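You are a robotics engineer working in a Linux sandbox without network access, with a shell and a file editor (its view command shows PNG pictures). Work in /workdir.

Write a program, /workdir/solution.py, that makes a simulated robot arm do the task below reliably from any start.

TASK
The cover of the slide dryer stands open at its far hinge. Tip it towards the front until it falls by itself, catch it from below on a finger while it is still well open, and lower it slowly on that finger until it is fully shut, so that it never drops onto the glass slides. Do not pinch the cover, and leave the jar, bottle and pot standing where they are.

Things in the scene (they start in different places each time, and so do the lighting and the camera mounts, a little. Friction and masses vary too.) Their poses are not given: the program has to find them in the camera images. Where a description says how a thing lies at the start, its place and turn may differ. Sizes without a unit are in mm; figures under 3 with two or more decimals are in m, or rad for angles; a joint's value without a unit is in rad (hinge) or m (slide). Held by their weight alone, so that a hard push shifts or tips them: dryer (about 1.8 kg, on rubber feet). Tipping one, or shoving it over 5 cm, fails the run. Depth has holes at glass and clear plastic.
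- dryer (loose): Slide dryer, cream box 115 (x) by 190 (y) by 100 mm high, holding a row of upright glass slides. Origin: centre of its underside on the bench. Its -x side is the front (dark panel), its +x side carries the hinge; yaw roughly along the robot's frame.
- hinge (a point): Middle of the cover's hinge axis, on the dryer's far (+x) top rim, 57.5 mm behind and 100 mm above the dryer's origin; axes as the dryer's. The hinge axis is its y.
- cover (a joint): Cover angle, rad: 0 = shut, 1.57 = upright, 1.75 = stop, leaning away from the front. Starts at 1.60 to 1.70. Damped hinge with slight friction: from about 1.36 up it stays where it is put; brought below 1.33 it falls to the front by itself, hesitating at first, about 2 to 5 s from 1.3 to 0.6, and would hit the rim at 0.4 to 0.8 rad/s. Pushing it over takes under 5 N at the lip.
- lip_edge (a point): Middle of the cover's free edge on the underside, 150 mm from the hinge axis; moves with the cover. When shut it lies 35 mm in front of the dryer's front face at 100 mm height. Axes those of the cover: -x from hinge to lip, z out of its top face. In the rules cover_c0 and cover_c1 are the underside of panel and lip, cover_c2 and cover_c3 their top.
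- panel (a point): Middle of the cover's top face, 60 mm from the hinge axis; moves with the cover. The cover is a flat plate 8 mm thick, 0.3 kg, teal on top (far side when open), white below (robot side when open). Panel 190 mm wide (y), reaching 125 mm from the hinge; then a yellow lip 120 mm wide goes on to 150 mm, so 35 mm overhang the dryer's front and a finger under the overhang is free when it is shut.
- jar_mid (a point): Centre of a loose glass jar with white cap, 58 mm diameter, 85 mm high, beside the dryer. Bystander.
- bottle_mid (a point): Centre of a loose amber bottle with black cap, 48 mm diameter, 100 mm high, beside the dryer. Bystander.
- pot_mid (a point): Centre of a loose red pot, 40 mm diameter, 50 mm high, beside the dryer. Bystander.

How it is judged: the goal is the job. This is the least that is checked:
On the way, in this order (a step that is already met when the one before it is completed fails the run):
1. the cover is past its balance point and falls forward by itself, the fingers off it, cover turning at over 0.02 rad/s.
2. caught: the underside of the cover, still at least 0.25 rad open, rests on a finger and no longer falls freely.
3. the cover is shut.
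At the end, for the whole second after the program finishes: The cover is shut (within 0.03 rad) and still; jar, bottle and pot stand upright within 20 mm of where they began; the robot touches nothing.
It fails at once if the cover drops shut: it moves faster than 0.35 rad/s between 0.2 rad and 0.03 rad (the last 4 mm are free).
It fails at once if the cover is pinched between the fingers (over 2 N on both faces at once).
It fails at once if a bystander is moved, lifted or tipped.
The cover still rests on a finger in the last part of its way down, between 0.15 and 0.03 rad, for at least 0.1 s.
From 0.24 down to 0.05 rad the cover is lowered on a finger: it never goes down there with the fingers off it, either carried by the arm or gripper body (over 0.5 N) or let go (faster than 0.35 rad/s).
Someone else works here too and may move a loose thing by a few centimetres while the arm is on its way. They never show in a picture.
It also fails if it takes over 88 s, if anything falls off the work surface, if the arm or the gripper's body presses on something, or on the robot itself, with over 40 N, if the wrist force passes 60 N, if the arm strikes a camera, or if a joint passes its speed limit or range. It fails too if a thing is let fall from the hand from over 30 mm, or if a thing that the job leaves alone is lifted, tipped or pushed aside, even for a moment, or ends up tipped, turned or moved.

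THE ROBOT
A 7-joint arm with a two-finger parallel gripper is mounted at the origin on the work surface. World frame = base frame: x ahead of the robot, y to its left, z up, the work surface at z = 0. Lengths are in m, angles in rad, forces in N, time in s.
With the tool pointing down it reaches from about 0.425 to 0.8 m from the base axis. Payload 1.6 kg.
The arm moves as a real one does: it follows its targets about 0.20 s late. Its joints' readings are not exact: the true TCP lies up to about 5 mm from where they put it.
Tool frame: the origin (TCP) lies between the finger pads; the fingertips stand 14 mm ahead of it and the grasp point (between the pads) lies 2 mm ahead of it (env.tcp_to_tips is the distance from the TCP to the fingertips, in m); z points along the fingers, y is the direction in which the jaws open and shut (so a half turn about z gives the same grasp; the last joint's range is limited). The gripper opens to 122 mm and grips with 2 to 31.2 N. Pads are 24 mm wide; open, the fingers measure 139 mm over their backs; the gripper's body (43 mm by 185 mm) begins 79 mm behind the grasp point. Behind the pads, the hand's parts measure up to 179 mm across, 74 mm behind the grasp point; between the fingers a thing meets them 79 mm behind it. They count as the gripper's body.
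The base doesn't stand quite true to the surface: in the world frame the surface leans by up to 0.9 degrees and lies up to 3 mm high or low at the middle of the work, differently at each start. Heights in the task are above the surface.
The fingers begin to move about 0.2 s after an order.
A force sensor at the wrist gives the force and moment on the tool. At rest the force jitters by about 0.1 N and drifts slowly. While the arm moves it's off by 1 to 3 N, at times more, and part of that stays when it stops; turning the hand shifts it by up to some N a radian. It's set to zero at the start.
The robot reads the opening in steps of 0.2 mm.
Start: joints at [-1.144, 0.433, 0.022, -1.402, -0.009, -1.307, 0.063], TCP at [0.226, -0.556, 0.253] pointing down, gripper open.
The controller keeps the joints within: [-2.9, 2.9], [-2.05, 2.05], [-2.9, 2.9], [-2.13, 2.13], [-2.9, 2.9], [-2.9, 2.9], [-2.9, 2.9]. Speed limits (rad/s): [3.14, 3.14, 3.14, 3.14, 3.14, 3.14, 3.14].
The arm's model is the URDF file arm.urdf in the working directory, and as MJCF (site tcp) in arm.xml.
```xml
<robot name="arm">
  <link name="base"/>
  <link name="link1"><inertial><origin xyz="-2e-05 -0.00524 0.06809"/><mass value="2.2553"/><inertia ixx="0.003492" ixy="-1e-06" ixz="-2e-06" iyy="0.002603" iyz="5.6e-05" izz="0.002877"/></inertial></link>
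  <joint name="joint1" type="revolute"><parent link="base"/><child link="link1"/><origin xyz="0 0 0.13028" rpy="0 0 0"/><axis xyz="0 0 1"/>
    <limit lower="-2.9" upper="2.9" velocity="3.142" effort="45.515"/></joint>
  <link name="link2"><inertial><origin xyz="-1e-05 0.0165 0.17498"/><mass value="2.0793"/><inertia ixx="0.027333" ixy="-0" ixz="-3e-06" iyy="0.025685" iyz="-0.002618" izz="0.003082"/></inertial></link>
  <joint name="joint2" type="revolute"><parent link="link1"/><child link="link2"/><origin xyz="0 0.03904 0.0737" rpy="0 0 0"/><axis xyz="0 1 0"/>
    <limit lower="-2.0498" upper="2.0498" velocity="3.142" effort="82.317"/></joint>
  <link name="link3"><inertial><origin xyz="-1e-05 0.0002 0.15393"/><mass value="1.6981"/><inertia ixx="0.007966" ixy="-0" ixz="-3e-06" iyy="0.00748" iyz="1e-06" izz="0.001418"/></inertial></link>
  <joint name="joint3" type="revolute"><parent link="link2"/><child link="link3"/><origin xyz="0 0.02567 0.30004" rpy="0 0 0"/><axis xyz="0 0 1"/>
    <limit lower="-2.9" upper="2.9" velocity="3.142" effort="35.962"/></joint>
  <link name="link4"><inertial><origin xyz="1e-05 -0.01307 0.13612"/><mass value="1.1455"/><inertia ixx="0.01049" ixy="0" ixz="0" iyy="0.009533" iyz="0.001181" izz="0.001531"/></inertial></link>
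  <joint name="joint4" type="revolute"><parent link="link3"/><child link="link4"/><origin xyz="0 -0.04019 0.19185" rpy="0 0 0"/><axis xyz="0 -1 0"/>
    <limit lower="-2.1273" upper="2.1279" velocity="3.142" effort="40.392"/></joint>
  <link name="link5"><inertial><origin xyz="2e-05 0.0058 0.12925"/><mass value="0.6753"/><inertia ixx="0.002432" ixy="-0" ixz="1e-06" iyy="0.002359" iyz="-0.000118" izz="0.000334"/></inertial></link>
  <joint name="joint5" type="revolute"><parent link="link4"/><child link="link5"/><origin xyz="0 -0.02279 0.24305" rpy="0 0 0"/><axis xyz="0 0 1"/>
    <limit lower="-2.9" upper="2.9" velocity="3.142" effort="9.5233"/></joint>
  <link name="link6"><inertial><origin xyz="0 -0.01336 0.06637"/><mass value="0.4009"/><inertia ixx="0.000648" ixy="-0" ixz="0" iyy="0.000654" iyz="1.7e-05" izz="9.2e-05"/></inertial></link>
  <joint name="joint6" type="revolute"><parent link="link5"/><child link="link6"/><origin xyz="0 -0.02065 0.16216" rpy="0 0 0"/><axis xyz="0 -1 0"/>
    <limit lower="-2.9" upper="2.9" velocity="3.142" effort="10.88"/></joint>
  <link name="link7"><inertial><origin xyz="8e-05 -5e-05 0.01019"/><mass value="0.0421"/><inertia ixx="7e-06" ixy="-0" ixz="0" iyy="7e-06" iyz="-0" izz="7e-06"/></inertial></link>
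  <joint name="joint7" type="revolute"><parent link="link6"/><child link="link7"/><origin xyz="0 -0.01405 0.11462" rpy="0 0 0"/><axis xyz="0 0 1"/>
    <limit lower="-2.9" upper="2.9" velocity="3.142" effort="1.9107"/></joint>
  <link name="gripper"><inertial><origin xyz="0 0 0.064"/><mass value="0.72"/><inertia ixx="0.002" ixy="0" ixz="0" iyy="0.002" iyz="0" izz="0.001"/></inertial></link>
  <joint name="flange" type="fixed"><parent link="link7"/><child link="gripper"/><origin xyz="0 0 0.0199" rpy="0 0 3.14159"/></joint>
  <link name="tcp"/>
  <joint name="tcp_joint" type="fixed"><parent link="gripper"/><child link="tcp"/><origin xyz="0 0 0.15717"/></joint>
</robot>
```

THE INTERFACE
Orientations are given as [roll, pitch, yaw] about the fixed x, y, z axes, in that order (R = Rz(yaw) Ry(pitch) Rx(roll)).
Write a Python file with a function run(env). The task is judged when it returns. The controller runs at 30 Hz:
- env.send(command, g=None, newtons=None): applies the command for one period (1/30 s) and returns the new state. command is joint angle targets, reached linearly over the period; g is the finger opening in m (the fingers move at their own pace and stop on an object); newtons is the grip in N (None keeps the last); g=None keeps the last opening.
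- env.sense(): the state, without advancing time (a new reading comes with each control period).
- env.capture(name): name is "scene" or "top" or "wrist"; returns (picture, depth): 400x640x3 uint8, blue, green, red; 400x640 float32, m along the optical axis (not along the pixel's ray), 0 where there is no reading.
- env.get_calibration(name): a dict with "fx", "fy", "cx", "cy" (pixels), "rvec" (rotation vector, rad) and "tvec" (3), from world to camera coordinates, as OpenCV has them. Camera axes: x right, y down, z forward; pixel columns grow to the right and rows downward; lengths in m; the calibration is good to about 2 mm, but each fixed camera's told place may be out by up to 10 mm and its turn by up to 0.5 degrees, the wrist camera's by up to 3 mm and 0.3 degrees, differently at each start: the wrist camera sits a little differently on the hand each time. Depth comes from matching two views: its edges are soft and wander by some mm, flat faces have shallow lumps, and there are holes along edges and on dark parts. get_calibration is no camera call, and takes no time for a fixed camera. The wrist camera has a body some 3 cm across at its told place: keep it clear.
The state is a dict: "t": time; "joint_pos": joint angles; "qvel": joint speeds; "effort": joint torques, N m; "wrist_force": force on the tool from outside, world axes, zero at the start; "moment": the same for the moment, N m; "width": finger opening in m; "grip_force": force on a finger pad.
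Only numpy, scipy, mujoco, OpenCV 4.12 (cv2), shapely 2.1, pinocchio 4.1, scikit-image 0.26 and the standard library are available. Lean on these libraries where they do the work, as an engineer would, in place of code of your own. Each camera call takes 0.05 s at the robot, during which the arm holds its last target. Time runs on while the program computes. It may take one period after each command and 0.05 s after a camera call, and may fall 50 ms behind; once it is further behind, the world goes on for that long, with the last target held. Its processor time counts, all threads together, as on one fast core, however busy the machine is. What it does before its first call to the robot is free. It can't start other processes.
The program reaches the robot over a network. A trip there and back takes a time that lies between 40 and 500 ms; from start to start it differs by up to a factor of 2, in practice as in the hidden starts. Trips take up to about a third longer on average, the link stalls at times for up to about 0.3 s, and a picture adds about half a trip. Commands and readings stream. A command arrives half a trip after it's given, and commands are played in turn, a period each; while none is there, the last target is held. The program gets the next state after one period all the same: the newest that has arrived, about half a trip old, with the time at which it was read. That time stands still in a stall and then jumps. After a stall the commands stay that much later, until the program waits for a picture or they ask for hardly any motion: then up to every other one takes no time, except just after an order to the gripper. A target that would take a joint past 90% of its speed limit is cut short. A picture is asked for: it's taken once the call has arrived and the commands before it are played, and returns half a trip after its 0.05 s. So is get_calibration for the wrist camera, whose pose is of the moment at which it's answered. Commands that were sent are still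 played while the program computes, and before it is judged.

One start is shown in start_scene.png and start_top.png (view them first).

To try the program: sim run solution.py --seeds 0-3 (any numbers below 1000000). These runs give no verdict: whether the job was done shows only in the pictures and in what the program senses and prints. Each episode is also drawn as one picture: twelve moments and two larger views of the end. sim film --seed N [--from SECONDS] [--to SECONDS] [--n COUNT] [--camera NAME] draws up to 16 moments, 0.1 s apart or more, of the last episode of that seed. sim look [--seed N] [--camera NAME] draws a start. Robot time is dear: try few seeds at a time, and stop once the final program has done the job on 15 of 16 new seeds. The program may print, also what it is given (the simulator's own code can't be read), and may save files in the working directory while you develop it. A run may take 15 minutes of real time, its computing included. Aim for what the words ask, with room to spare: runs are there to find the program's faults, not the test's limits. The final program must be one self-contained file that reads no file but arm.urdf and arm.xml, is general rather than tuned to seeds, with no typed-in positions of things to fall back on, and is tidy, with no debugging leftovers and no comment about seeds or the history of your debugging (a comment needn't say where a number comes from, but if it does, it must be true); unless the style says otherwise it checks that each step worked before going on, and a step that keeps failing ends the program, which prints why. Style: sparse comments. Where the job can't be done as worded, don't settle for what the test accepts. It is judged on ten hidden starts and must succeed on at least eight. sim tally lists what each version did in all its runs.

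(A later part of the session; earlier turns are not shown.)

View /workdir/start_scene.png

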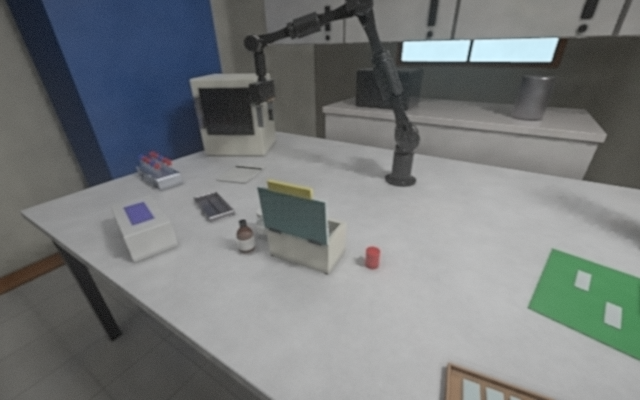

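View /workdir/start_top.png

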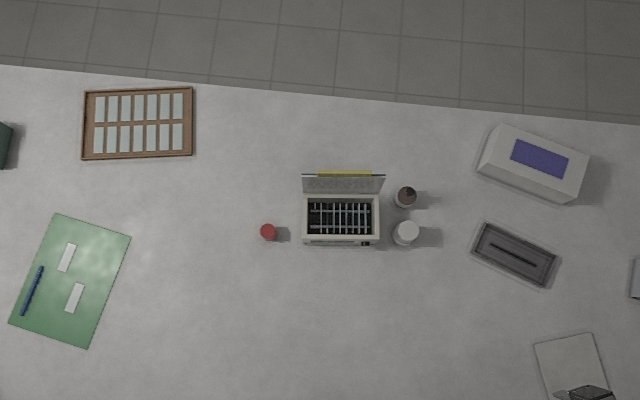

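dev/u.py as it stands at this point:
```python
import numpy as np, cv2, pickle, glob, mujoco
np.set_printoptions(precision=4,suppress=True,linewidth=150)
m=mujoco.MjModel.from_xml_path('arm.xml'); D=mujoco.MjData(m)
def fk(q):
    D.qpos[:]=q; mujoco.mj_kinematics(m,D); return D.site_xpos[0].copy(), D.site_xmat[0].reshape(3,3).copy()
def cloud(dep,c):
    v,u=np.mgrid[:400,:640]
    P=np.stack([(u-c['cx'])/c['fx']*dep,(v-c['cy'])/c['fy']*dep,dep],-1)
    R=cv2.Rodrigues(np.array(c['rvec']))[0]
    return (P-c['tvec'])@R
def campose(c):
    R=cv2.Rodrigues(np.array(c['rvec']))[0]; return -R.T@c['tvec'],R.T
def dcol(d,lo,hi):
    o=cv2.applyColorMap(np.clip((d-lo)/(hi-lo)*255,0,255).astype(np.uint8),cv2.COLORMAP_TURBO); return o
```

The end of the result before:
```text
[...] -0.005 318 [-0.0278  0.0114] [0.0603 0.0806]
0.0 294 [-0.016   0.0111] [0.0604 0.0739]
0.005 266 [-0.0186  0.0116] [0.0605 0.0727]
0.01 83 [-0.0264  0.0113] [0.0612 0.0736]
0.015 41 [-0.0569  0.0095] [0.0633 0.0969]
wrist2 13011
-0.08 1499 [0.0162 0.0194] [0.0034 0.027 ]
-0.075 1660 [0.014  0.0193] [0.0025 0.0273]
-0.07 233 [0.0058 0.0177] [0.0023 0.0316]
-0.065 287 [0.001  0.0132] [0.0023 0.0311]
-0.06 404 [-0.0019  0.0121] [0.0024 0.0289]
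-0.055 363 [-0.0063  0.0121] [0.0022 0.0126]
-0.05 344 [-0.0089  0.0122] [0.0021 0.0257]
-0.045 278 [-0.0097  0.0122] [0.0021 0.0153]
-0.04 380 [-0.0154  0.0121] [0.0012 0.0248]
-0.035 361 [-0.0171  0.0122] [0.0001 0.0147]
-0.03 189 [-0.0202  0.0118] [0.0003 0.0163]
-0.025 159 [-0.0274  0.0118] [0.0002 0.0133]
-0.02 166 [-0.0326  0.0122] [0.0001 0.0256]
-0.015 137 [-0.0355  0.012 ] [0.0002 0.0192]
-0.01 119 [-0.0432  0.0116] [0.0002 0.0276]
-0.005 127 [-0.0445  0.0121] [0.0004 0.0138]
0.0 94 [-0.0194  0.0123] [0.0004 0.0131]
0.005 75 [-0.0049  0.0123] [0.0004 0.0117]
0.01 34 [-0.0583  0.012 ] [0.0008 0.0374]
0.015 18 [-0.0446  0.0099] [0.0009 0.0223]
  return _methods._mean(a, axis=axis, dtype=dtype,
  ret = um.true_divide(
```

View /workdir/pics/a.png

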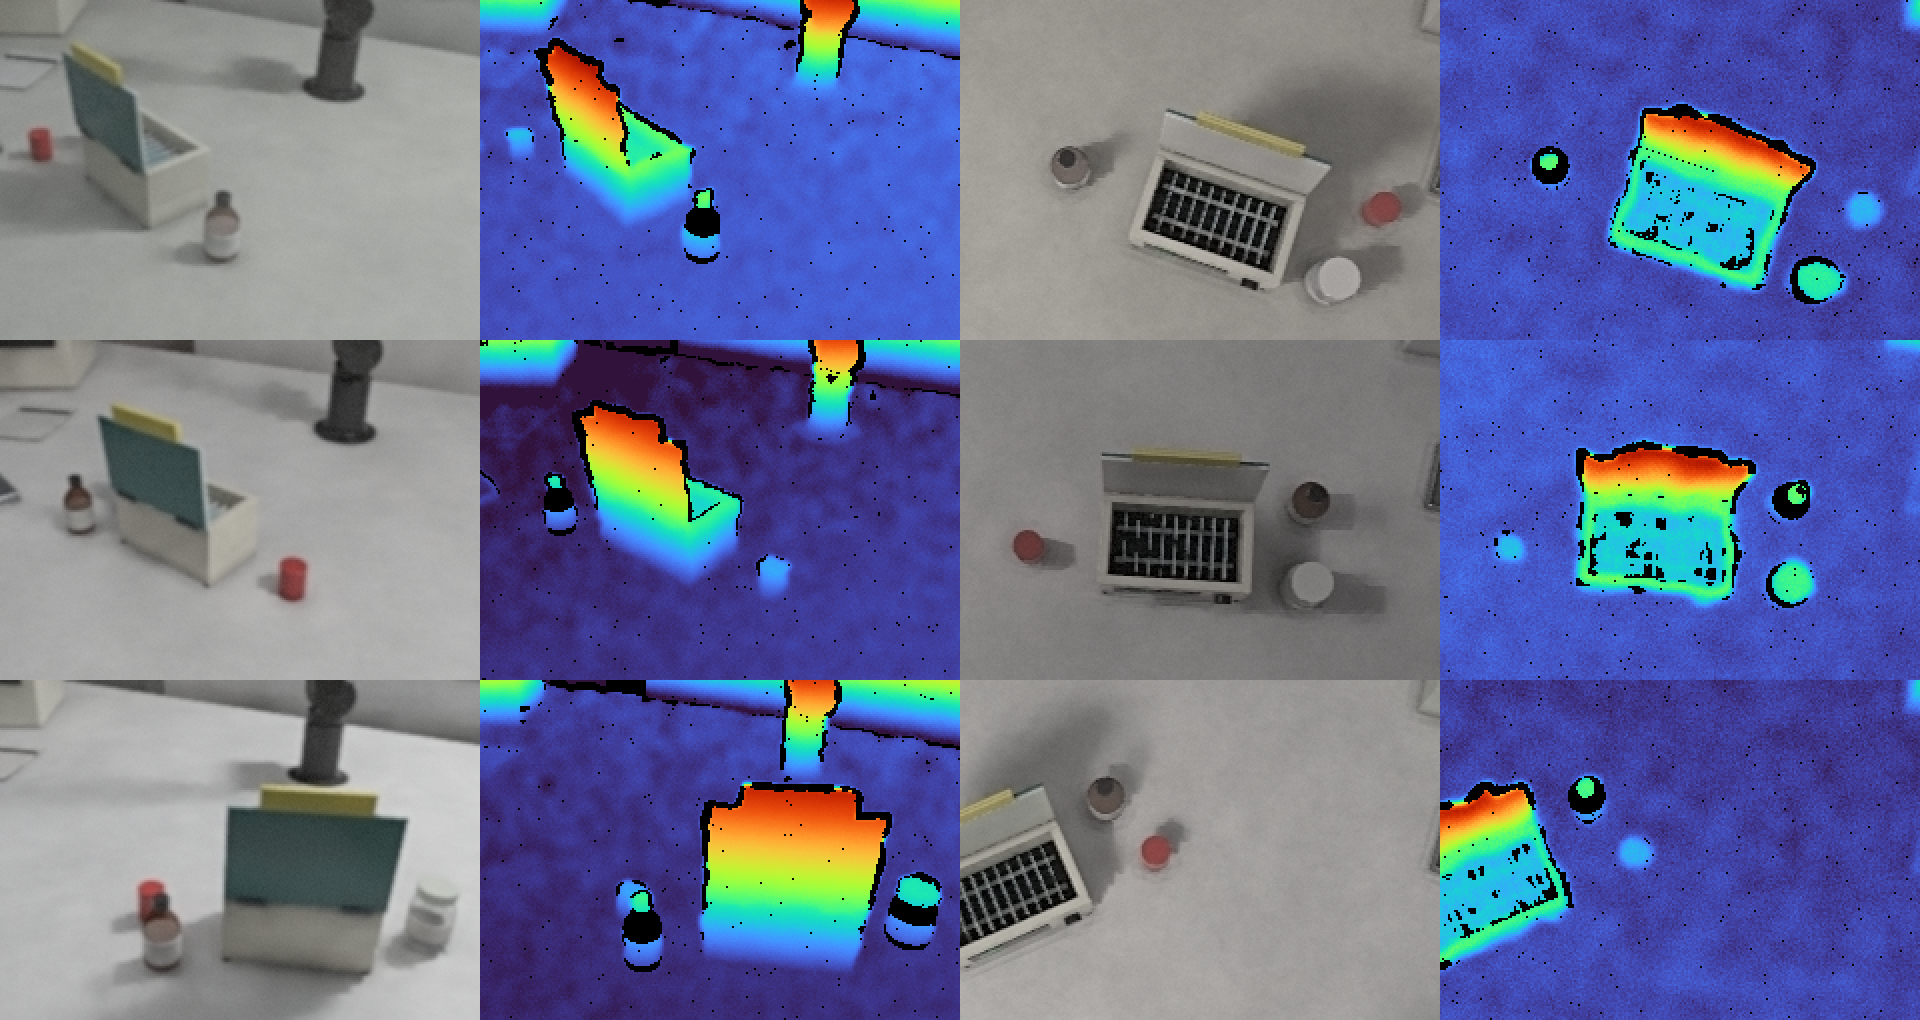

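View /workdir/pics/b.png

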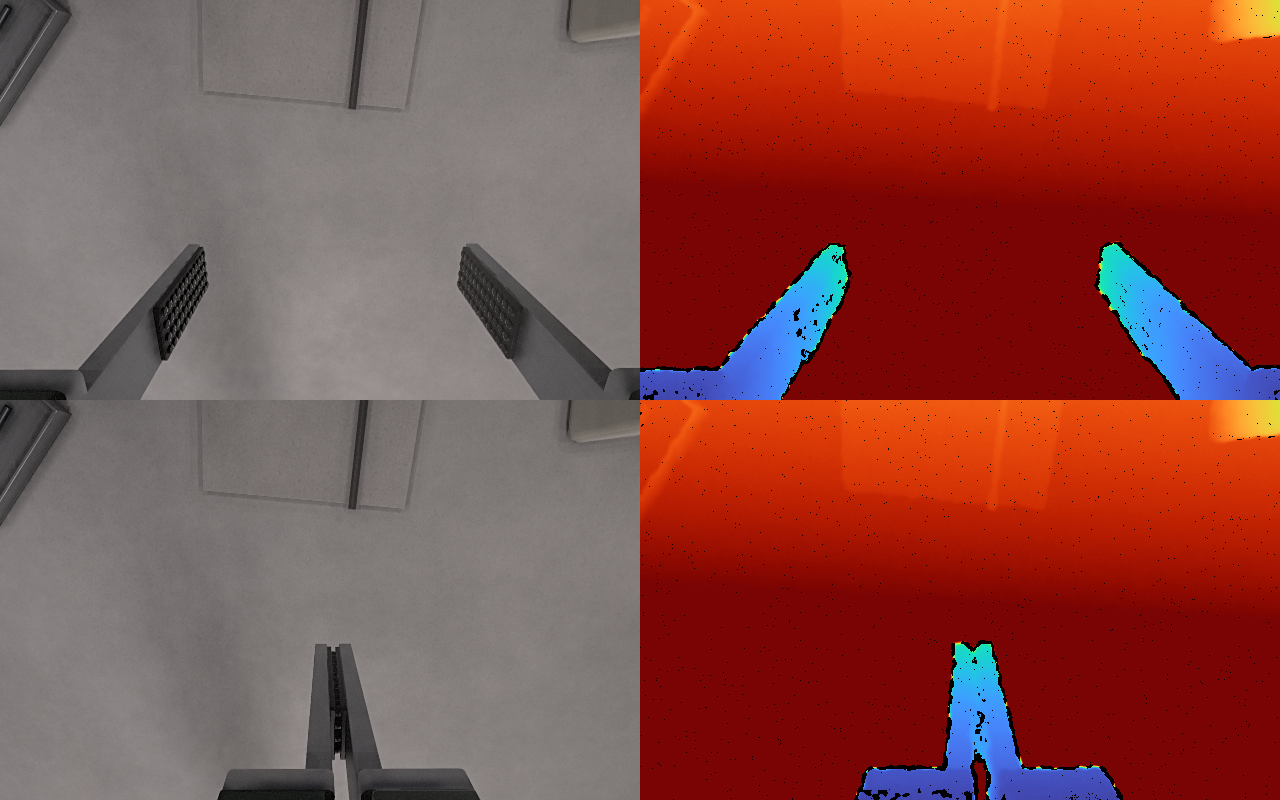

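```bash
cd /workdir; cat > dev/a1.py <<'E'
from u import *
for f in sorted(glob.glob('data/p0*')):
    d=pickle.load(open(f,'rb'))
    for n in ('scene','top'):
        (im,dep),c=d[n];P=cloud(dep,c);h=cv2.cvtColor(im,cv2.COLOR_BGR2HSV)
        k=(dep>0)&(P[...,2]>.15)&(P[...,2]<.3)&(P[...,0]>.4)&(P[...,0]<.95)&(abs(P[...,1])<.4)
        y=k&(h[...,0]>18)&(h[...,0]<38)&(h[...,1]>60)
        print(n,k.sum(),np.median(P[k],0),y.sum(),np.median(P[y],0),np.percentile(h[y],[10,50,90],axis=0).tolist(),np.median(h[k],0))
E
python dev/a1.py; for s in 3 4 5 6 7 8 9 10 11; do sim look --seed $s --camera top; done; python - <<'E'
import cv2,numpy as np
ims=[cv2.imread('/workdir/pics/look_%d.png'%i) for i in range(4,13)]
cv2.imwrite('/workdir/pics/a.png',np.vstack([np.hstack(ims[i:i+3]) for i in (0,3,6)]))
E
```

View /workdir/pics/a.png

```text
scene 979 [ 0.6221 -0.1384  0.2004] 138 [ 0.6228 -0.1461  0.2442] [[27.0, 66.0, 105.0], [28.0, 83.0, 109.0], [29.299999999999997, 96.3, 135.3]] [85. 43. 79.]
top 1144 [ 0.6294 -0.1481  0.2031] 294 [ 0.6335 -0.1455  0.2362] [[24.0, 67.0, 131.0], [25.0, 84.0, 142.0], [25.0, 93.0, 167.0]] [ 20.  13. 147.]
scene 1287 [ 0.6413 -0.0598  0.1931] 262 [ 0.6423 -0.0702  0.2268] [[26.0, 70.1, 102.0], [27.0, 104.5, 107.5], [30.0, 127.0, 141.9]] [88. 61. 74.]
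top 1221 [ 0.6452 -0.0796  0.2073] 257 [ 0.6522 -0.0799  0.2419] [[24.0, 66.6, 76.0], [25.0, 80.0, 81.0], [25.0, 106.0, 131.0]] [15. 11. 85.]
scene 2874 [0.6436 0.1763 0.1939] 598 [0.6457 0.1756 0.2302] [[26.0, 75.0, 93.0], [27.0, 117.0, 100.0], [31.0, 133.0, 128.0]] [88. 63. 71.]
top 1172 [0.6318 0.1872 0.2018] 260 [0.6354 0.188  0.2363] [[25.0, 68.0, 138.9], [26.0, 83.0, 148.0], [26.0, 92.0, 171.0]] [ 34.  14. 140.]
picture: /workdir/pics/look_4.png
picture: /workdir/pics/look_5.png
picture: /workdir/pics/look_6.png
picture: /workdir/pics/look_7.png
picture: /workdir/pics/look_8.png
picture: /workdir/pics/look_9.png
picture: /workdir/pics/look_10.png
picture: /workdir/pics/look_11.png
picture: /workdir/pics/look_12.png
```

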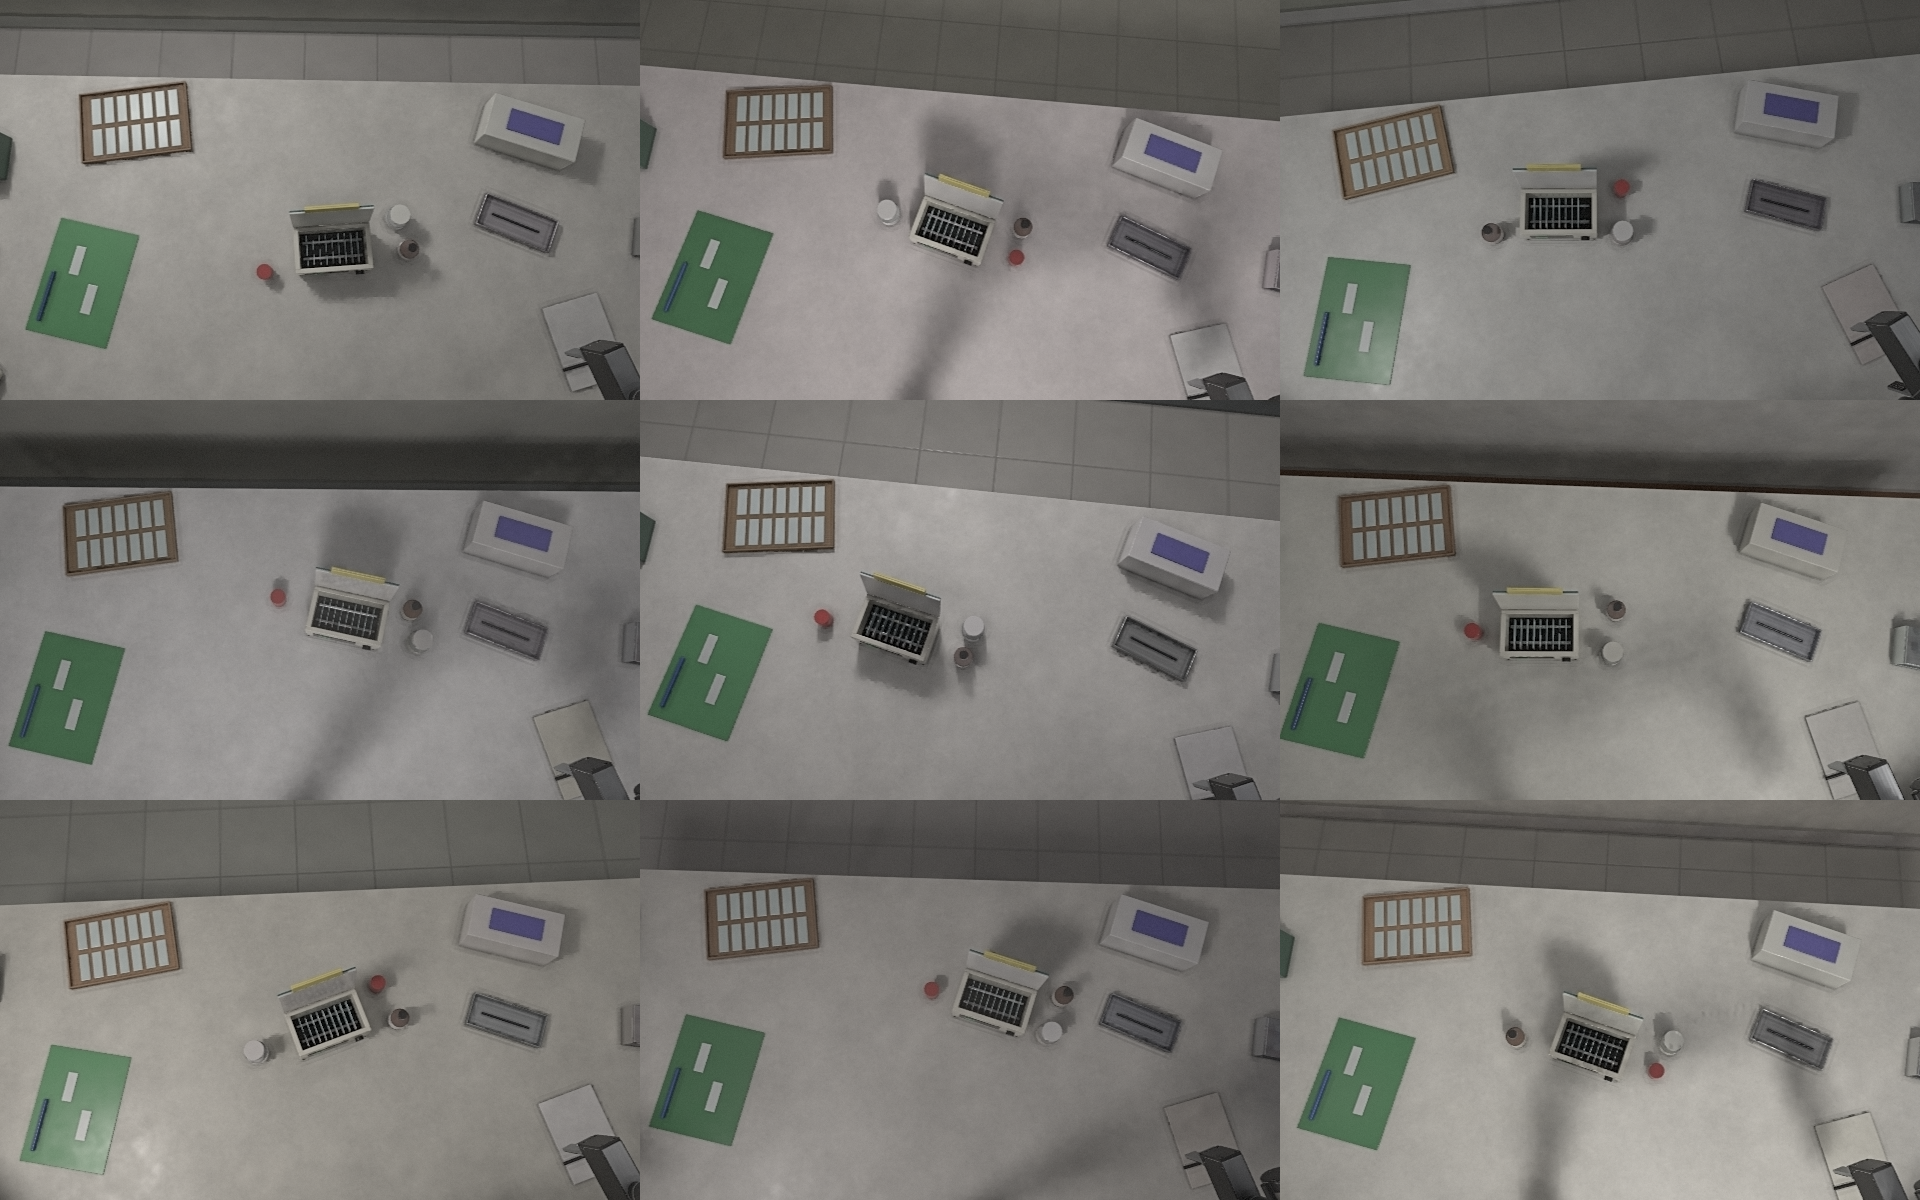

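```bash
cd /workdir; cat > solution.py <<'E'
"""Shut the slide dryer's cover gently.

The open jaws straddle a corner of the lip from the side. The far finger tips the cover,
the near one catches it, and the hand then turns about the hinge to lower it.
"""
from collections import namedtuple

import cv2
import mujoco
import numpy as np
from scipy.optimize import least_squares
from scipy.spatial.transform import Rotation, Slerp

DT = 1 / 30

BOX_DEPTH, BOX_HALF_WIDTH, BOX_HEIGHT = 0.115, 0.095, 0.100
PANEL_REACH, LIP_REACH, LIP_HALF_WIDTH, THICKNESS = 0.125, 0.150, 0.060, 0.008
WALL = 0.012

OPENING = 0.122
TCP_TO_TIPS = 0.014
SEAT = 0.022            # from the fingertip to where the lip's corner lies on the pad
TIP_AZIMUTH = np.radians(55)
TIP_ROLL = np.arcsin(OPENING / 2 / LIP_REACH)
JAW_SPAN = 2 * TIP_ROLL - THICKNESS / LIP_REACH   # the cover's free swing between the pads
END_PITCH = np.radians(33)   # keeps the gripper's body higher than the bystanders
STAND_OFF = 0.11

TIPPED_ANGLES = (1.24, 1.17, 1.10)
CATCH_ANGLE, CHECK_ANGLE, RELEASE_ANGLE = 0.78, 0.36, -0.035
LOWERING_RATE = 0.09
FORCE_LIMIT = 20.0

# frame: 4x4 pose of the hinge; angle: the cover's; support: share of the outline seen in depth
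Dryer = namedtuple("Dryer", "frame angle support")
View = namedtuple("View", "picture points valid eye")
# side: +1 with the hand to the dryer's left; azimuth: of the fingers at the end of the descent
Plan = namedtuple("Plan", "side azimuth seed")


class Failure(Exception):
    pass


def pose(position=(0, 0, 0), rotvec=(0, 0, 0)):
    out = np.eye(4)
    out[:3, :3] = Rotation.from_rotvec(rotvec).as_matrix()
    out[:3, 3] = position
    return out


def to_local(frame, points):
    return (points - frame[:3, 3]) @ frame[:3, :3]


def blend(a, b, share):
    out = (1 - share) * a + share * b
    out[:3, :3] = Slerp([0, 1], Rotation.from_matrix([a[:3, :3], b[:3, :3]]))(share).as_matrix()
    return out


def progress(seconds, ramp=0.5):
    """Shares of a move for each period: steady speed between smooth ramps."""
    t = (np.arange(max(2, round(seconds / DT))) + 0.5) * DT
    speed = np.sin(np.pi / 2 * np.clip(np.minimum(t, t[-1] + DT / 2 - t) / ramp, 0, 1)) ** 2
    return np.minimum(np.cumsum(speed) / speed.sum(), 1.0)


class Kinematics:
    def __init__(self):
        self.model = mujoco.MjModel.from_xml_path("arm.xml")
        self.data = mujoco.MjData(self.model)
        self.limit = self.model.jnt_range[:, 1] - 0.03

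    def forward(self, q):
        self.data.qpos[:] = q
        mujoco.mj_kinematics(self.model, self.data)
        out = np.eye(4)
        out[:3, :3] = self.data.site_xmat[0].reshape(3, 3)
        out[:3, 3] = self.data.site_xpos[0]
        return out

    def inverse(self, target, seed):
        """Joints for a tool pose with joint 3 left as it is; None if out of reach."""
        q = np.array(seed, float)
        free = [0, 1, 3, 4, 5, 6]
        jac = np.zeros((6, 7))
        for _ in range(60):
            now = self.forward(q)
            turn = cv2.Rodrigues(target[:3, :3] @ now[:3, :3].T)[0].ravel()
            error = np.r_[target[:3, 3] - now[:3, 3], turn]
            if np.abs(error).max() < 2e-5:
                return q
            mujoco.mj_comPos(self.model, self.data)
            mujoco.mj_jacSite(self.model, self.data, jac[:3], jac[3:], 0)
            j = jac[:, free]
            step = np.linalg.solve(j.T @ j + 1e-5 * np.eye(6), j.T @ error)
            q[free] += step / max(1, np.abs(step).max() / 0.4)
            q = np.clip(q, -self.limit, self.limit)
        return None

    def follow(self, targets, seed):
        path = []
        for target in targets:
            seed = self.inverse(target, seed)
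            if seed is None:
                return None
            path.append(seed)
        return np.array(path)


class Robot:
    def __init__(self, env, kin):
        self.env, self.kin = env, kin
        self.state = env.sense()
        self.q = np.array(self.state["joint_pos"], float)

    def play(self, path):
        if path is None:
            raise Failure("a move is out of the arm's reach")
        for q in path:
            self.q = q
            self.state = self.env.send(q, g=OPENING)
            if np.linalg.norm(self.state["wrist_force"]) > FORCE_LIMIT:
                self.env.send(self.state["joint_pos"])
                raise Failure("the hand ran into something")

    def settle(self):
        self.play([self.q] * 8)
        for _ in range(90):
            if (np.abs(self.state["joint_pos"] - self.q).max() < 0.01
                    and np.abs(self.state["qvel"]).max() < 0.02):
                return
            self.play([self.q])
        raise Failure("the arm does not reach its target")

    def move_joints(self, goal, rate=1.0):
        start = self.q
        seconds = 0.6 + np.abs(goal - start).max() / rate
        self.play([start + s * (goal - start) for s in progress(seconds, 0.6)])

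    def move_straight(self, goal, speed):
        start = self.kin.forward(self.q)
        turn = Rotation.from_matrix(goal[:3, :3] @ start[:3, :3].T).magnitude()
        seconds = 0.5 + max(np.linalg.norm(goal[:3, 3] - start[:3, 3]) / speed, turn / 0.7)
        self.play(self.kin.follow([blend(start, goal, s) for s in progress(seconds)], self.q))

    def view(self, name):
        """A camera's picture and its points in the world; the hand's own points are not valid."""
        picture, depth = self.env.capture(name)
        cal = self.env.get_calibration(name)
        camera = pose(cal["tvec"], cal["rvec"])
        v, u = np.indices(depth.shape)
        rays = np.dstack([(u - cal["cx"]) / cal["fx"], (v - cal["cy"]) / cal["fy"], np.ones(u.shape)])
        points = to_local(camera, rays * depth[..., None])
        x, y, z = np.moveaxis(to_local(self.kin.forward(self.q), points), -1, 0)
        hand = (np.abs(x) < 0.035) & (np.abs(y) < 0.11) & (z < 0.03) & (z > -0.3)
        return View(picture, points, (depth > 0) & ~hand, to_local(camera, np.zeros(3)))


def dryer_faces():
    """Rectangles as (low corner, high corner, outward normal, turns with the cover)."""
    d, w, h, t = BOX_DEPTH, BOX_HALF_WIDTH, BOX_HEIGHT, THICKNESS
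    faces = [((-0.5, -0.5, -h), (0.5, 0.5, -h), (0, 0, 1), False),
             ((-d, -w, -h), (-d, w, 0), (-1, 0, 0), False),
             ((0, -w, -h), (0, w, 0), (1, 0, 0), False),
             ((-d, w, -h), (0, w, 0), (0, 1, 0), False),
             ((-d, -w, -h), (0, -w, 0), (0, -1, 0), False),
             ((-d, -w, 0), (0, w, 0), (0, 0, 1), False)]
    for near, far, half in ((0, PANEL_REACH, w), (PANEL_REACH, LIP_REACH, LIP_HALF_WIDTH)):
        faces += [((-far, -half, 0), (-near, half, 0), (0, 0, -1), True),
                  ((-far, -half, t), (-near, half, t), (0, 0, 1), True),
                  ((-far, -half, 0), (-far, half, t), (-1, 0, 0), True),
                  ((-far, half, 0), (-near, half, t), (0, 1, 0), True),
                  ((-far, -half, 0), (-near, -half, t), (0, -1, 0), True)]
    return [np.array(column) for column in zip(*faces)]


FACE_LOW, FACE_HIGH, FACE_NORMAL, FACE_TURNS = dryer_faces()


def in_face_frame(frame, angle, points, faces):
    local = to_local(frame, points)
    return np.where(FACE_TURNS[faces, None], to_local(pose(rotvec=(0, angle, 0)), local), local)


def offsets(frame, angle, points, faces):
    local = in_face_frame(frame, angle, points, faces)
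    return local - np.clip(local, FACE_LOW[faces], FACE_HIGH[faces])


def nearest_faces(frame, angle, points, eye):
    """For each point the nearest face that looks at the camera, and the distance to it."""
    every = np.arange(len(FACE_LOW))
    eyes = in_face_frame(frame, angle, eye, every)
    seen = every[np.sum((eyes - FACE_LOW) * FACE_NORMAL, axis=1) > 0]
    distance = np.linalg.norm(offsets(frame, angle, points[:, None], seen), axis=2)
    return seen[distance.argmin(axis=1)], distance.min(axis=1)


def points_around(view, frame):
    points = view.points[view.valid]
    local = to_local(frame, points)
    near = np.all(np.abs(local - (-0.05, 0, 0.03)) < (0.19, 0.19, 0.17), axis=1)
    raised = local[:, 2] > 0.015 - BOX_HEIGHT
    rng = np.random.default_rng(0)
    parts = (points[near & raised], 2000), (points[near & ~raised], 600)
    return np.vstack([p[rng.permutation(len(p))[:most]] for p, most in parts])


def fit_dryer(view, guess, gates=(0.035, 0.025, 0.018, 0.012, 0.008, 0.006, 0.006)):
    """Iterative closest point fit of the bench, the box and the cover's angle."""
    points = points_around(view, guess.frame)
    frame, angle = guess.frame, guess.angle
    damping = np.array([0.5, 0.5, 0.5, 0.2, 0.2, 0.05, 0.02])
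    for gate in gates:
        faces, distance = nearest_faces(frame, angle, points, view.eye)
        x, y, z = to_local(frame, points).T
        hollow = (x > WALL / 2 - BOX_DEPTH) & (x < -WALL / 2) & (np.abs(y) < BOX_HALF_WIDTH - WALL / 2)
        use = (distance < gate) & ~(hollow & (z < -0.003))
        if np.count_nonzero(use & (faces > 0)) < 100:
            return guess._replace(support=0.0)

        def residuals(p):
            moved = frame @ pose(p[:3], p[3:6])
            gaps = offsets(moved, angle + p[6], points[use], faces[use])
            return np.r_[np.linalg.norm(gaps, axis=1), damping * p]

        step = least_squares(residuals, np.zeros(7), loss="soft_l1", f_scale=gate / 4,
                             x_scale=[1, 1, 1, 8, 8, 8, 8], max_nfev=4).x
        frame, angle = frame @ pose(step[:3], step[3:6]), angle + step[6]
    return Dryer(frame, angle, cover_support(view, frame, angle))


def cover_support(view, frame, angle):
    """Share of the panel's area that has depth points on it."""
    cover = frame @ pose(rotvec=(0, angle, 0))
    local = to_local(cover, view.points[view.valid][::2])
    face = THICKNESS if to_local(cover, view.eye)[2] > 0 else 0
    x, y, _ = local[np.abs(local[:, 2] - face) < 0.006].T
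    area = [(-PANEL_REACH, -0.025), (-BOX_HALF_WIDTH, BOX_HALF_WIDTH)]
    return float(np.mean(np.histogram2d(x, y, bins=(6, 12), range=area)[0] > 0))


def find_open_dryer(view):
    """Starts from the yellow lip, which stands high while the cover is open."""
    hue, saturation, _ = cv2.split(cv2.cvtColor(view.picture, cv2.COLOR_BGR2HSV))
    height = view.points[..., 2] - BOX_HEIGHT - LIP_REACH
    in_reach = np.linalg.norm(view.points[..., :2], axis=2) < 0.95
    mask = view.valid & in_reach & (np.abs(height) < 0.05) & (hue > 17) & (hue < 40) & (saturation > 50)
    _, labels, stats, _ = cv2.connectedComponentsWithStats(cv2.dilate(mask.astype(np.uint8), None))
    fits = []
    for label in 1 + np.argsort(-stats[1:, cv2.CC_STAT_AREA])[:2]:
        lip = view.points[mask & (labels == label)][:, :2]
        if len(lip) < 30:
            continue
        along = cv2.fitLine(lip.astype(np.float32), cv2.DIST_L1, 0, 0.01, 0.01)[:2, 0]
        along = along * np.sign(along[1])
        frame = pose((*np.median(lip, axis=0), BOX_HEIGHT), (0, 0, np.arctan2(-along[0], along[1])))
        fits.append(fit_dryer(view, Dryer(frame @ pose((-0.015, 0, 0)), 1.65, 0.0)))
    best = max(fits, key=lambda fit: fit.support, default=None)
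    return best if best is not None and best.support > 0.6 else None


def cover_angle(view, frame):
    """The cover's angle, with the dryer's pose in this camera already known."""
    x, y, z = to_local(frame, view.points[view.valid]).T
    reach = np.hypot(x, z)
    on_cover = (reach > 0.05) & (reach < PANEL_REACH) & (np.abs(y) < BOX_HALF_WIDTH - 0.015) & (z > 0)
    angles = np.arctan2(z, -x)[on_cover] - THICKNESS / reach[on_cover]
    if len(angles) < 50:
        raise Failure("the cover is not in view")
    counts, edges = np.histogram(angles, bins=np.arange(-0.2, 2.0, 0.05))
    peak = edges[np.convolve(counts, np.ones(3), "same").argmax()] + 0.025
    return float(np.median(angles[np.abs(angles - peak) < 0.12]))


def displacement(a, b):
    """How far the corners of the shut lip lie apart in two poses of the dryer."""
    corners = np.array([(-LIP_REACH, y, 0, 1) for y in (-LIP_HALF_WIDTH, LIP_HALF_WIDTH)])
    return np.linalg.norm((corners @ (a - b).T)[:, :2], axis=1).max()


def hand_axes(side, azimuth, pitch):
    """Fingers pointing in from the side and sloping down, jaws one above the other, camera in front."""
    finger = np.array([np.cos(pitch) * np.cos(azimuth), -side * np.cos(pitch) * np.sin(azimuth),
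                       -np.sin(pitch)])
    camera = np.array([-np.sin(azimuth), -side * np.cos(azimuth), 0])
    out = np.eye(4)
    out[:3, :3] = np.column_stack([camera, np.cross(finger, camera), finger])
    return out


def hand_pose(frame, plan, angle, lowering=False):
    """Tool pose in which the lip's corner would lie on the lower pad at this cover angle."""
    axes = pose(rotvec=(0, TIP_ROLL, 0)) @ hand_axes(plan.side, TIP_AZIMUTH, 0)
    if lowering:
        share = np.clip((CATCH_ANGLE - angle) / (CATCH_ANGLE - CHECK_ANGLE), 0, 1)
        axes = blend(axes, hand_axes(plan.side, plan.azimuth, END_PITCH), share)
    corner = pose(rotvec=(0, angle, 0)) @ pose((-LIP_REACH, plan.side * LIP_HALF_WIDTH, 0))
    upward = np.sign(axes[2, 1])
    return frame @ corner @ axes @ pose((0, upward * OPENING / 2, SEAT - TCP_TO_TIPS))


def look_pose(frame, side):
    return frame @ pose((-0.13, side * 0.18, 0.17)) @ hand_axes(side, np.radians(66), np.radians(38))


def straddle_pose(dryer, plan, back=0.0):
    return hand_pose(dryer.frame, plan, dryer.angle - JAW_SPAN / 2) @ pose((0, 0, -back))


def withdrawn_pose(frame, plan, distance):
    out = hand_pose(frame, plan, RELEASE_ANGLE, lowering=True)
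    out[:3, 3] -= distance * (frame @ hand_axes(plan.side, plan.azimuth, 0))[:3, 2]
    return out


def make_plan(kin, dryer, sides=(-1, 1)):
    """The side and the most frontal finger direction for which the whole job is within reach."""
    frame = dryer.frame
    for azimuth in np.radians(np.arange(60, 96, 5)):
        options = []
        for side in sides:
            bearing = np.arctan2(frame[1, 3] + 0.3 * side, frame[0, 3] - 0.15)
            seed = np.array([bearing, 0.3, 0, -1.7, 1.5 * side, -1.2, 1.5 * side])
            plan = Plan(side, azimuth, seed)
            targets = [look_pose(frame, side), straddle_pose(dryer, plan, STAND_OFF)]
            targets += [hand_pose(frame, plan, a) for a in (1.3, 0.8, TIPPED_ANGLES[0] - JAW_SPAN)]
            targets += [hand_pose(frame, plan, a, True) for a in np.linspace(CATCH_ANGLE, -0.1, 7)]
            targets.append(withdrawn_pose(frame, plan, 0.05))
            path = kin.follow(targets, seed)
            if path is not None and (room := np.min(kin.limit - np.abs(path))) > 0.04:
                options.append((room, plan._replace(seed=path[0])))
        if options:
            return max(options, key=lambda option: option[0])[1]
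    return None
E
cat > dev/k.py <<'E'
import sys; sys.path.insert(0,'.')
from solution import *
import time
np.set_printoptions(precision=2,suppress=True,linewidth=150)
kin=Kinematics()
rng=np.random.default_rng(0)
d=Dryer(pose((.62,0,.1)),1.65,1)
for side in(-1,1):
    sols=set()
    for i in range(200):
        q=kin.inverse(look_pose(d.frame,side),np.r_[side*.5,.3,0,-1.7,rng.uniform(-2.8,2.8,3)])
        if q is not None: sols.add(tuple(q.round(2)))
    for q in sols:
        p=Plan(side,np.radians(75),q)
        print(side); print(kin.follow([look_pose(d.frame,side),straddle_pose(d,p,.11)]+[hand_pose(d.frame,p,a) for a in (1.3,.8,.45)]+[hand_pose(d.frame,p,a,True) for a in (.78,.6,.36,.15,-.1)],q))
E
python dev/k.py
```

```text
-1
None
-1
None
1
[[ 0.73  0.43  0.   -1.6   2.29  1.52  0.55]
 [ 0.49  0.83  0.   -0.87  2.3   1.95 -1.25]
 [ 0.38  0.79  0.   -1.11  2.31  1.75 -1.2 ]
 [ 0.48  0.57  0.   -1.56  2.17  1.46 -0.56]
 [ 0.57  0.52  0.   -1.81  2.    1.36 -0.02]
 [ 0.48  0.56  0.   -1.58  2.17  1.45 -0.53]
 [ 0.47  0.57  0.   -1.6   2.2   1.51 -0.16]
 [ 0.43  0.54  0.   -1.67  2.3   1.49  0.31]
 [ 0.48  0.52  0.   -1.81  2.22  1.36  0.61]
 [ 0.54  0.54  0.   -1.95  2.07  1.26  1.02]]
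1
None
```

```bash
cd /workdir; cat > dev/k.py <<'E'
import sys; sys.path.insert(0,'.')
from solution import *
np.set_printoptions(precision=2,suppress=True,linewidth=150)
kin=Kinematics()
d=Dryer(pose((.62,0,.1)),1.65,1)
for side in(-1,1):
    q=np.array([.6*side,.4,0,-1.6,2.3*side,1.5,.5*side])
    p=Plan(side,np.radians(75),q)
    for T in [look_pose(d.frame,side),straddle_pose(d,p,.11)]+[hand_pose(d.frame,p,a) for a in (1.3,.8,.45)]+[hand_pose(d.frame,p,a,True) for a in (.78,.6,.36,.15,-.1)]:
        r=kin.inverse(T,q); print(r,T[:3,3],T[:3,2]); q=q if r is None else r
E
python dev/k.py
```

```text
[-0.82  0.43  0.   -1.73 -2.33  1.49 -0.69] [ 0.49 -0.18  0.27] [ 0.32  0.72 -0.62]
[-0.56  0.83  0.   -0.99 -2.36  1.91  1.1 ] [ 0.64 -0.14  0.29] [-0.06  0.82 -0.57]
[-0.45  0.79  0.   -1.23 -2.36  1.72  1.07] [ 0.64 -0.05  0.23] [-0.08  0.82 -0.57]
[-0.55  0.57  0.   -1.7  -2.2   1.43  0.41] [ 0.57 -0.05  0.22] [ 0.2   0.82 -0.54]
[-0.63  0.52  0.   -1.96 -2.01  1.34 -0.14] [ 0.53 -0.05  0.2 ] [ 0.37  0.82 -0.44]
[-0.56  0.56  0.   -1.72 -2.19  1.42  0.38] [ 0.57 -0.05  0.22] [ 0.21  0.82 -0.53]
[-0.55  0.57  0.   -1.73 -2.24  1.48  0.01] [ 0.54 -0.04  0.22] [ 0.12  0.85 -0.52]
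[-0.52  0.54  0.   -1.79 -2.35  1.45 -0.45] [ 0.51 -0.02  0.19] [ 0.01  0.81 -0.59]
[-0.57  0.52  0.   -1.95 -2.25  1.33 -0.76] [ 0.49 -0.02  0.17] [ 0.13  0.81 -0.57]
None [ 0.48 -0.02  0.13] [ 0.27  0.81 -0.52]
[ 0.73  0.43  0.   -1.6   2.29  1.52  0.55] [0.49 0.18 0.27] [ 0.32 -0.72 -0.62]
[ 0.49  0.83  0.   -0.87  2.3   1.95 -1.25] [0.64 0.14 0.29] [-0.06 -0.82 -0.57]
[ 0.38  0.79  0.   -1.11  2.31  1.75 -1.2 ] [0.64 0.05 0.23] [-0.08 -0.82 -0.57]
[ 0.48  0.57  0.   -1.56  2.17  1.46 -0.56] [0.57 0.05 0.22] [ 0.2  -0.82 -0.54]
[ 0.57  0.52  0.   -1.81  2.    1.36 -0.02] [0.53 0.05 0.2 ] [ 0.37 -0.82 -0.44]
[ 0.48  0.56  0.   -1.58  2.17  1.45 -0.53] [0.57 0.05 0.22] [ 0.21 -0.82 -0.53]
[ 0.47  0.57  0.   -1.6   2.2   1.51 -0.16] [0.54 0.04 0.22] [ 0.12 -0.85 -0.52]
[ 0.43  0.54  0.   -1.67  2.3   1.49  0.31] [0.51 0.02 0.19] [ 0.01 -0.81 -0.59]
[ 0.48  0.52  0.   -1.81  2.22  1.36  0.61] [0.49 0.02 0.17] [ 0.13 -0.81 -0.57]
[ 0.54  0.54  0.   -1.95  2.07  1.26  1.02] [0.48 0.02 0.13] [ 0.27 -0.81 -0.52]
```

```bash
cd /workdir; python - <<'E'
s=open('solution.py').read()
s=s.replace("[bearing, 0.3, 0, -1.7, 1.5 * side, -1.2, 1.5 * side]","[bearing, 0.4, 0, -1.6, 2.3 * side, 1.5, 0.6 * side]")
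s=s.replace("np.linspace(CATCH_ANGLE, -0.1, 7)","np.linspace(CATCH_ANGLE, RELEASE_ANGLE, 7)")
s+='''

def route_to_look(kin, start, goal):
    """Joint waypoints that lift the hand, then swing it over at a height."""
    lift = 0.55 - kin.forward(goal)[2, 3]
    above_start = kin.inverse(pose((0, 0, 0.2)) @ kin.forward(start), np.r_[start[:2], 0, start[3:]])
    above_goal = kin.inverse(pose((0, 0, lift / 2)) @ kin.forward(goal), goal)
    if above_start is None or above_goal is None:
        raise Failure("no route to the dryer")
    return above_start, above_goal, goal
'''
open('solution.py','w').write(s)
E
cat > dev/k.py <<'E'
import sys,time; sys.path.insert(0,'.')
from solution import *
np.set_printoptions(precision=3,suppress=True,linewidth=150)
kin=Kinematics()
def box(lo,hi,n=.004):
    g=np.meshgrid(*[np.linspace(a,b,max(2,int((b-a)/n)+1)) for a,b in zip(lo,hi)]); return np.stack(g,-1).reshape(-1,3)
parts={'body':np.vstack([box((-.0215,-.0925,-.15),(.0215,.0925,-.077)),box((-.02,.061,-.08),(.02,.0895,-.072)),box((-.02,-.0895,-.08),(.02,-.061,-.072))]),
 'cam':box((.063,-.027,-.157),(.103,.013,-.117)),'fing':np.vstack([box((-.012,.061,-.075),(.012,.072,.014),.002),box((-.012,-.072,-.075),(.012,-.061,.014),.002)])}
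def sd(P,lo,hi):
    q=np.maximum(np.array(lo)-P,P-hi); return (np.linalg.norm(np.maximum(q,0),axis=1)+np.minimum(q.max(1),0)).min()
def clear(T,th):
    o={}
    for n,P in parts.items():
        W=P@T[:3,:3].T+T[:3,3]; C=to_local(pose(rotvec=(0,th,0)),W)
        o[n]=np.round(1e3*np.array([sd(C,(-.15,-.06,0),(-.125,.06,.008)),sd(C,(-.125,-.095,0),(0,.095,.008)),sd(W,(-.115,-.095,-.1),(0,.095,0)),W[:,2].min()+.1])).astype(int).tolist()
    return o
I=np.eye(4)
if len(sys.argv)>1:
  for az in(60,75,90):
    p=Plan(1,np.radians(az),0); print('az',az,'(lip,panel,box,zmin)')
    if az==60:
      for a,th in[(1.65-JAW_SPAN/2,1.65),(1.65-JAW_SPAN,1.65),(1.24-JAW_SPAN,1.24),(1.1-JAW_SPAN,1.1),(.6,1.15),(.78,1.1),(.78,.9),(.78,.78)]: print(round(a,2),th,clear(hand_pose(I,p,a),th))
    for a in(.7,.57,.45,.36,.15,0,-.035): print(a,clear(hand_pose(I,p,a,True),max(a,0)))
    print('wd',clear(withdrawn_pose(I,p,.05),0))
q0=np.array([-1.144,0.433,0.022,-1.402,-0.009,-1.307,0.063])
for x in(.52,.55,.58,.62,.66,.70):
  for y in(-.2,-.1,0,.1,.2):
    o=[]
    for yaw in(-.45,-.2,0,.2,.45):
        t=time.time();d=Dryer(pose((x,y,.1),(0,0,yaw)),1.7,1);p=make_plan(kin,d);t=time.time()-t
        if p is None:o.append('----');continue
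        w=route_to_look(kin,q0,p.seed)
        z=min((parts['fing'][::20]@T[:3,:3].T+T[:3,3])[:,2].min() for T in[kin.forward(w[0]+s*(w[1]-w[0])) for s in np.linspace(0,1,20)])
        o.append('%+d z%.2f t%.2f'%(p.side*round(np.degrees(p.azimuth)),z,t))
    print(x,y,o)
E
python dev/k.py 1
```

```text
az 60 (lip,panel,box,zmin)
1.26 1.65 {'body': [62, 48, 163, 247], 'cam': [114, 127, 252, 347], 'fing': [56, 56, 120, 206]}
0.87 1.65 {'body': [63, 52, 130, 226], 'cam': [126, 137, 238, 337], 'fing': [0, 9, 90, 190]}
0.46 1.24 {'body': [63, 52, 88, 163], 'cam': [126, 137, 194, 284], 'fing': [0, 9, 44, 142]}
0.32 1.1 {'body': [63, 52, 78, 138], 'cam': [126, 137, 179, 259], 'fing': [0, 9, 30, 123]}
0.6 1.15 {'body': [62, 49, 102, 187], 'cam': [115, 129, 210, 307], 'fing': [33, 37, 60, 160]}
0.78 1.1 {'body': [62, 48, 120, 214], 'cam': [114, 127, 230, 329], 'fing': [46, 49, 81, 181]}
0.78 0.9 {'body': [63, 50, 120, 214], 'cam': [120, 132, 230, 329], 'fing': [17, 24, 81, 181]}
0.78 0.78 {'body': [63, 52, 120, 214], 'cam': [130, 138, 230, 329], 'fing': [0, 10, 81, 181]}
0.7 {'body': [62, 51, 113, 205], 'cam': [129, 139, 223, 322], 'fing': [0, 11, 71, 171]}
0.57 {'body': [61, 49, 102, 190], 'cam': [129, 141, 211, 308], 'fing': [0, 11, 56, 155]}
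0.45 {'body': [61, 48, 93, 178], 'cam': [129, 143, 199, 292], 'fing': [0, 12, 42, 139]}
0.36 {'body': [60, 49, 86, 169], 'cam': [129, 145, 191, 277], 'fing': [0, 12, 32, 127]}
0.15 {'body': [60, 49, 69, 136], 'cam': [129, 145, 170, 234], 'fing': [0, 12, 17, 99]}
0 {'body': [60, 49, 60, 111], 'cam': [129, 145, 158, 200], 'fing': [0, 12, 15, 79]}
-0.035 {'body': [58, 47, 58, 104], 'cam': [126, 142, 155, 190], 'fing': [4, 14, 15, 73]}
wd {'body': [104, 91, 100, 104], 'cam': [158, 167, 179, 190], 'fing': [36, 34, 40, 73]}
az 75 (lip,panel,box,zmin)
0.7 {'body': [62, 49, 111, 202], 'cam': [129, 138, 221, 321], 'fing': [0, 11, 72, 172]}
0.57 {'body': [61, 44, 96, 185], 'cam': [129, 138, 207, 305], 'fing': [0, 12, 56, 156]}
0.45 {'body': [61, 41, 84, 171], 'cam': [129, 138, 194, 288], 'fing': [0, 12, 43, 140]}
0.36 {'body': [60, 39, 75, 163], 'cam': [129, 138, 185, 273], 'fing': [0, 12, 34, 128]}
0.15 {'body': [60, 39, 58, 133], 'cam': [129, 138, 164, 233], 'fing': [0, 12, 21, 99]}
0 {'body': [60, 39, 49, 111], 'cam': [129, 138, 151, 200], 'fing': [0, 12, 19, 79]}
-0.035 {'body': [58, 37, 47, 104], 'cam': [125, 136, 148, 190], 'fing': [4, 14, 18, 73]}
wd {'body': [104, 81, 88, 104], 'cam': [158, 157, 169, 190], 'fing': [36, 26, 31, 73]}
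az 90 (lip,panel,box,zmin)
0.7 {'body': [62, 47, 108, 200], 'cam': [129, 137, 220, 319], 'fing': [0, 11, 72, 172]}
0.57 {'body': [61, 39, 89, 179], 'cam': [129, 134, 203, 300], 'fing': [0, 12, 57, 157]}
0.45 {'body': [61, 34, 75, 164], 'cam': [129, 132, 189, 282], 'fing': [0, 13, 45, 141]}
0.36 {'body': [60, 31, 66, 156], 'cam': [129, 131, 178, 268], 'fing': [0, 13, 36, 129]}
0.15 {'body': [60, 31, 47, 130], 'cam': [129, 131, 156, 230], 'fing': [0, 13, 24, 100]}
0 {'body': [60, 31, 38, 111], 'cam': [129, 131, 143, 200], 'fing': [0, 13, 23, 79]}
-0.035 {'body': [58, 28, 36, 105], 'cam': [125, 128, 140, 191], 'fing': [4, 13, 22, 73]}
wd {'body': [104, 72, 77, 105], 'cam': [157, 148, 159, 191], 'fing': [36, 18, 22, 73]}
0.52 -0.2 ['+70 z0.35 t0.03', '-75 z0.35 t0.04', '-60 z0.35 t0.01', '-60 z0.35 t0.01', '----']
0.52 -0.1 ['+60 z0.35 t0.01', '+85 z0.35 t0.06', '-80 z0.35 t0.05', '-60 z0.35 t0.01', '-60 z0.35 t0.01']
0.52 0 ['+60 z0.35 t0.01', '+65 z0.35 t0.02', '+90 z0.35 t0.07', '-80 z0.35 t0.05', '-60 z0.35 t0.01']
0.52 0.1 ['+60 z0.35 t0.01', '+60 z0.35 t0.01', '+65 z0.35 t0.02', '+85 z0.35 t0.06', '-75 z0.35 t0.04']
0.52 0.2 ['----', '+60 z0.35 t0.01', '+60 z0.35 t0.01', '+60 z0.35 t0.01', '-85 z0.35 t0.06']
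0.55 -0.2 ['+60 z0.35 t0.01', '-70 z0.35 t0.03', '-60 z0.35 t0.01', '----', '----']
0.55 -0.1 ['+60 z0.35 t0.01', '+75 z0.35 t0.04', '-75 z0.35 t0.04', '-60 z0.35 t0.01', '----']
0.55 0 ['+60 z0.35 t0.01', '+60 z0.35 t0.01', '+80 z0.35 t0.05', '-75 z0.35 t0.04', '-60 z0.35 t0.01']
0.55 0.1 ['----', '+60 z0.35 t0.01', '+60 z0.35 t0.01', '+80 z0.35 t0.06', '-65 z0.35 t0.02']
0.55 0.2 ['----', '----', '+60 z0.35 t0.01', '+60 z0.35 t0.01', '-75 z0.35 t0.04']
0.58 -0.2 ['+60 z0.35 t0.01', '-65 z0.35 t0.02', '----', '----', '----']
0.58 -0.1 ['+60 z0.35 t0.01', '+65 z0.35 t0.02', '-70 z0.35 t0.03', '-60 z0.35 t0.01', '----']
0.58 0 ['+60 z0.35 t0.01', '+60 z0.35 t0.01', '+70 z0.35 t0.03', '-70 z0.35 t0.03', '-60 z0.35 t0.01']
0.58 0.1 ['----', '+60 z0.35 t0.01', '+60 z0.35 t0.01', '+70 z0.35 t0.03', '-60 z0.35 t0.01']
0.58 0.2 ['----', '----', '----', '+60 z0.35 t0.01', '-70 z0.35 t0.03']
0.62 -0.2 ['+60 z0.35 t0.01', '-60 z0.35 t0.01', '+80 z0.35 t0.05', '----', '----']
0.62 -0.1 ['----', '+60 z0.35 t0.01', '-60 z0.35 t0.01', '----', '----']
0.62 0 ['----', '+60 z0.35 t0.01', '+60 z0.35 t0.01', '-60 z0.35 t0.01', '----']
0.62 0.1 ['----', '----', '+60 z0.35 t0.01', '+65 z0.35 t0.02', '+85 z0.35 t0.06']
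0.62 0.2 ['----', '----', '----', '+60 z0.35 t0.01', '-60 z0.35 t0.01']
0.66 -0.2 ['-75 z0.35 t0.04', '+60 z0.35 t0.01', '+70 z0.35 t0.03', '----', '----']
0.66 -0.1 ['----', '+60 z0.35 t0.01', '+65 z0.35 t0.02', '+80 z0.35 t0.05', '----']
0.66 0 ['----', '----', '+60 z0.35 t0.01', '+70 z0.35 t0.03', '----']
0.66 0.1 ['----', '----', '-80 z0.35 t0.05', '+60 z0.35 t0.01', '+75 z0.35 t0.04']
0.66 0.2 ['----', '----', '----', '-70 z0.35 t0.03', '+60 z0.35 t0.01']
0.7 -0.2 ['-70 z0.35 t0.03', '+60 z0.35 t0.01', '+65 z0.35 t0.02', '+80 z0.35 t0.05', '----']
0.7 -0.1 ['-85 z0.35 t0.06', '-65 z0.35 t0.02', '+60 z0.35 t0.01', '+75 z0.35 t0.04', '----']
0.7 0 ['----', '-75 z0.35 t0.04', '+60 z0.35 t0.01', '+65 z0.35 t0.02', '+80 z0.35 t0.05']
0.7 0.1 ['----', '----', '-70 z0.35 t0.03', '+60 z0.35 t0.01', '+70 z0.35 t0.03']
0.7 0.2 ['----', '----', '-80 z0.35 t0.05', '-60 z0.35 t0.01', '+60 z0.35 t0.01']
```

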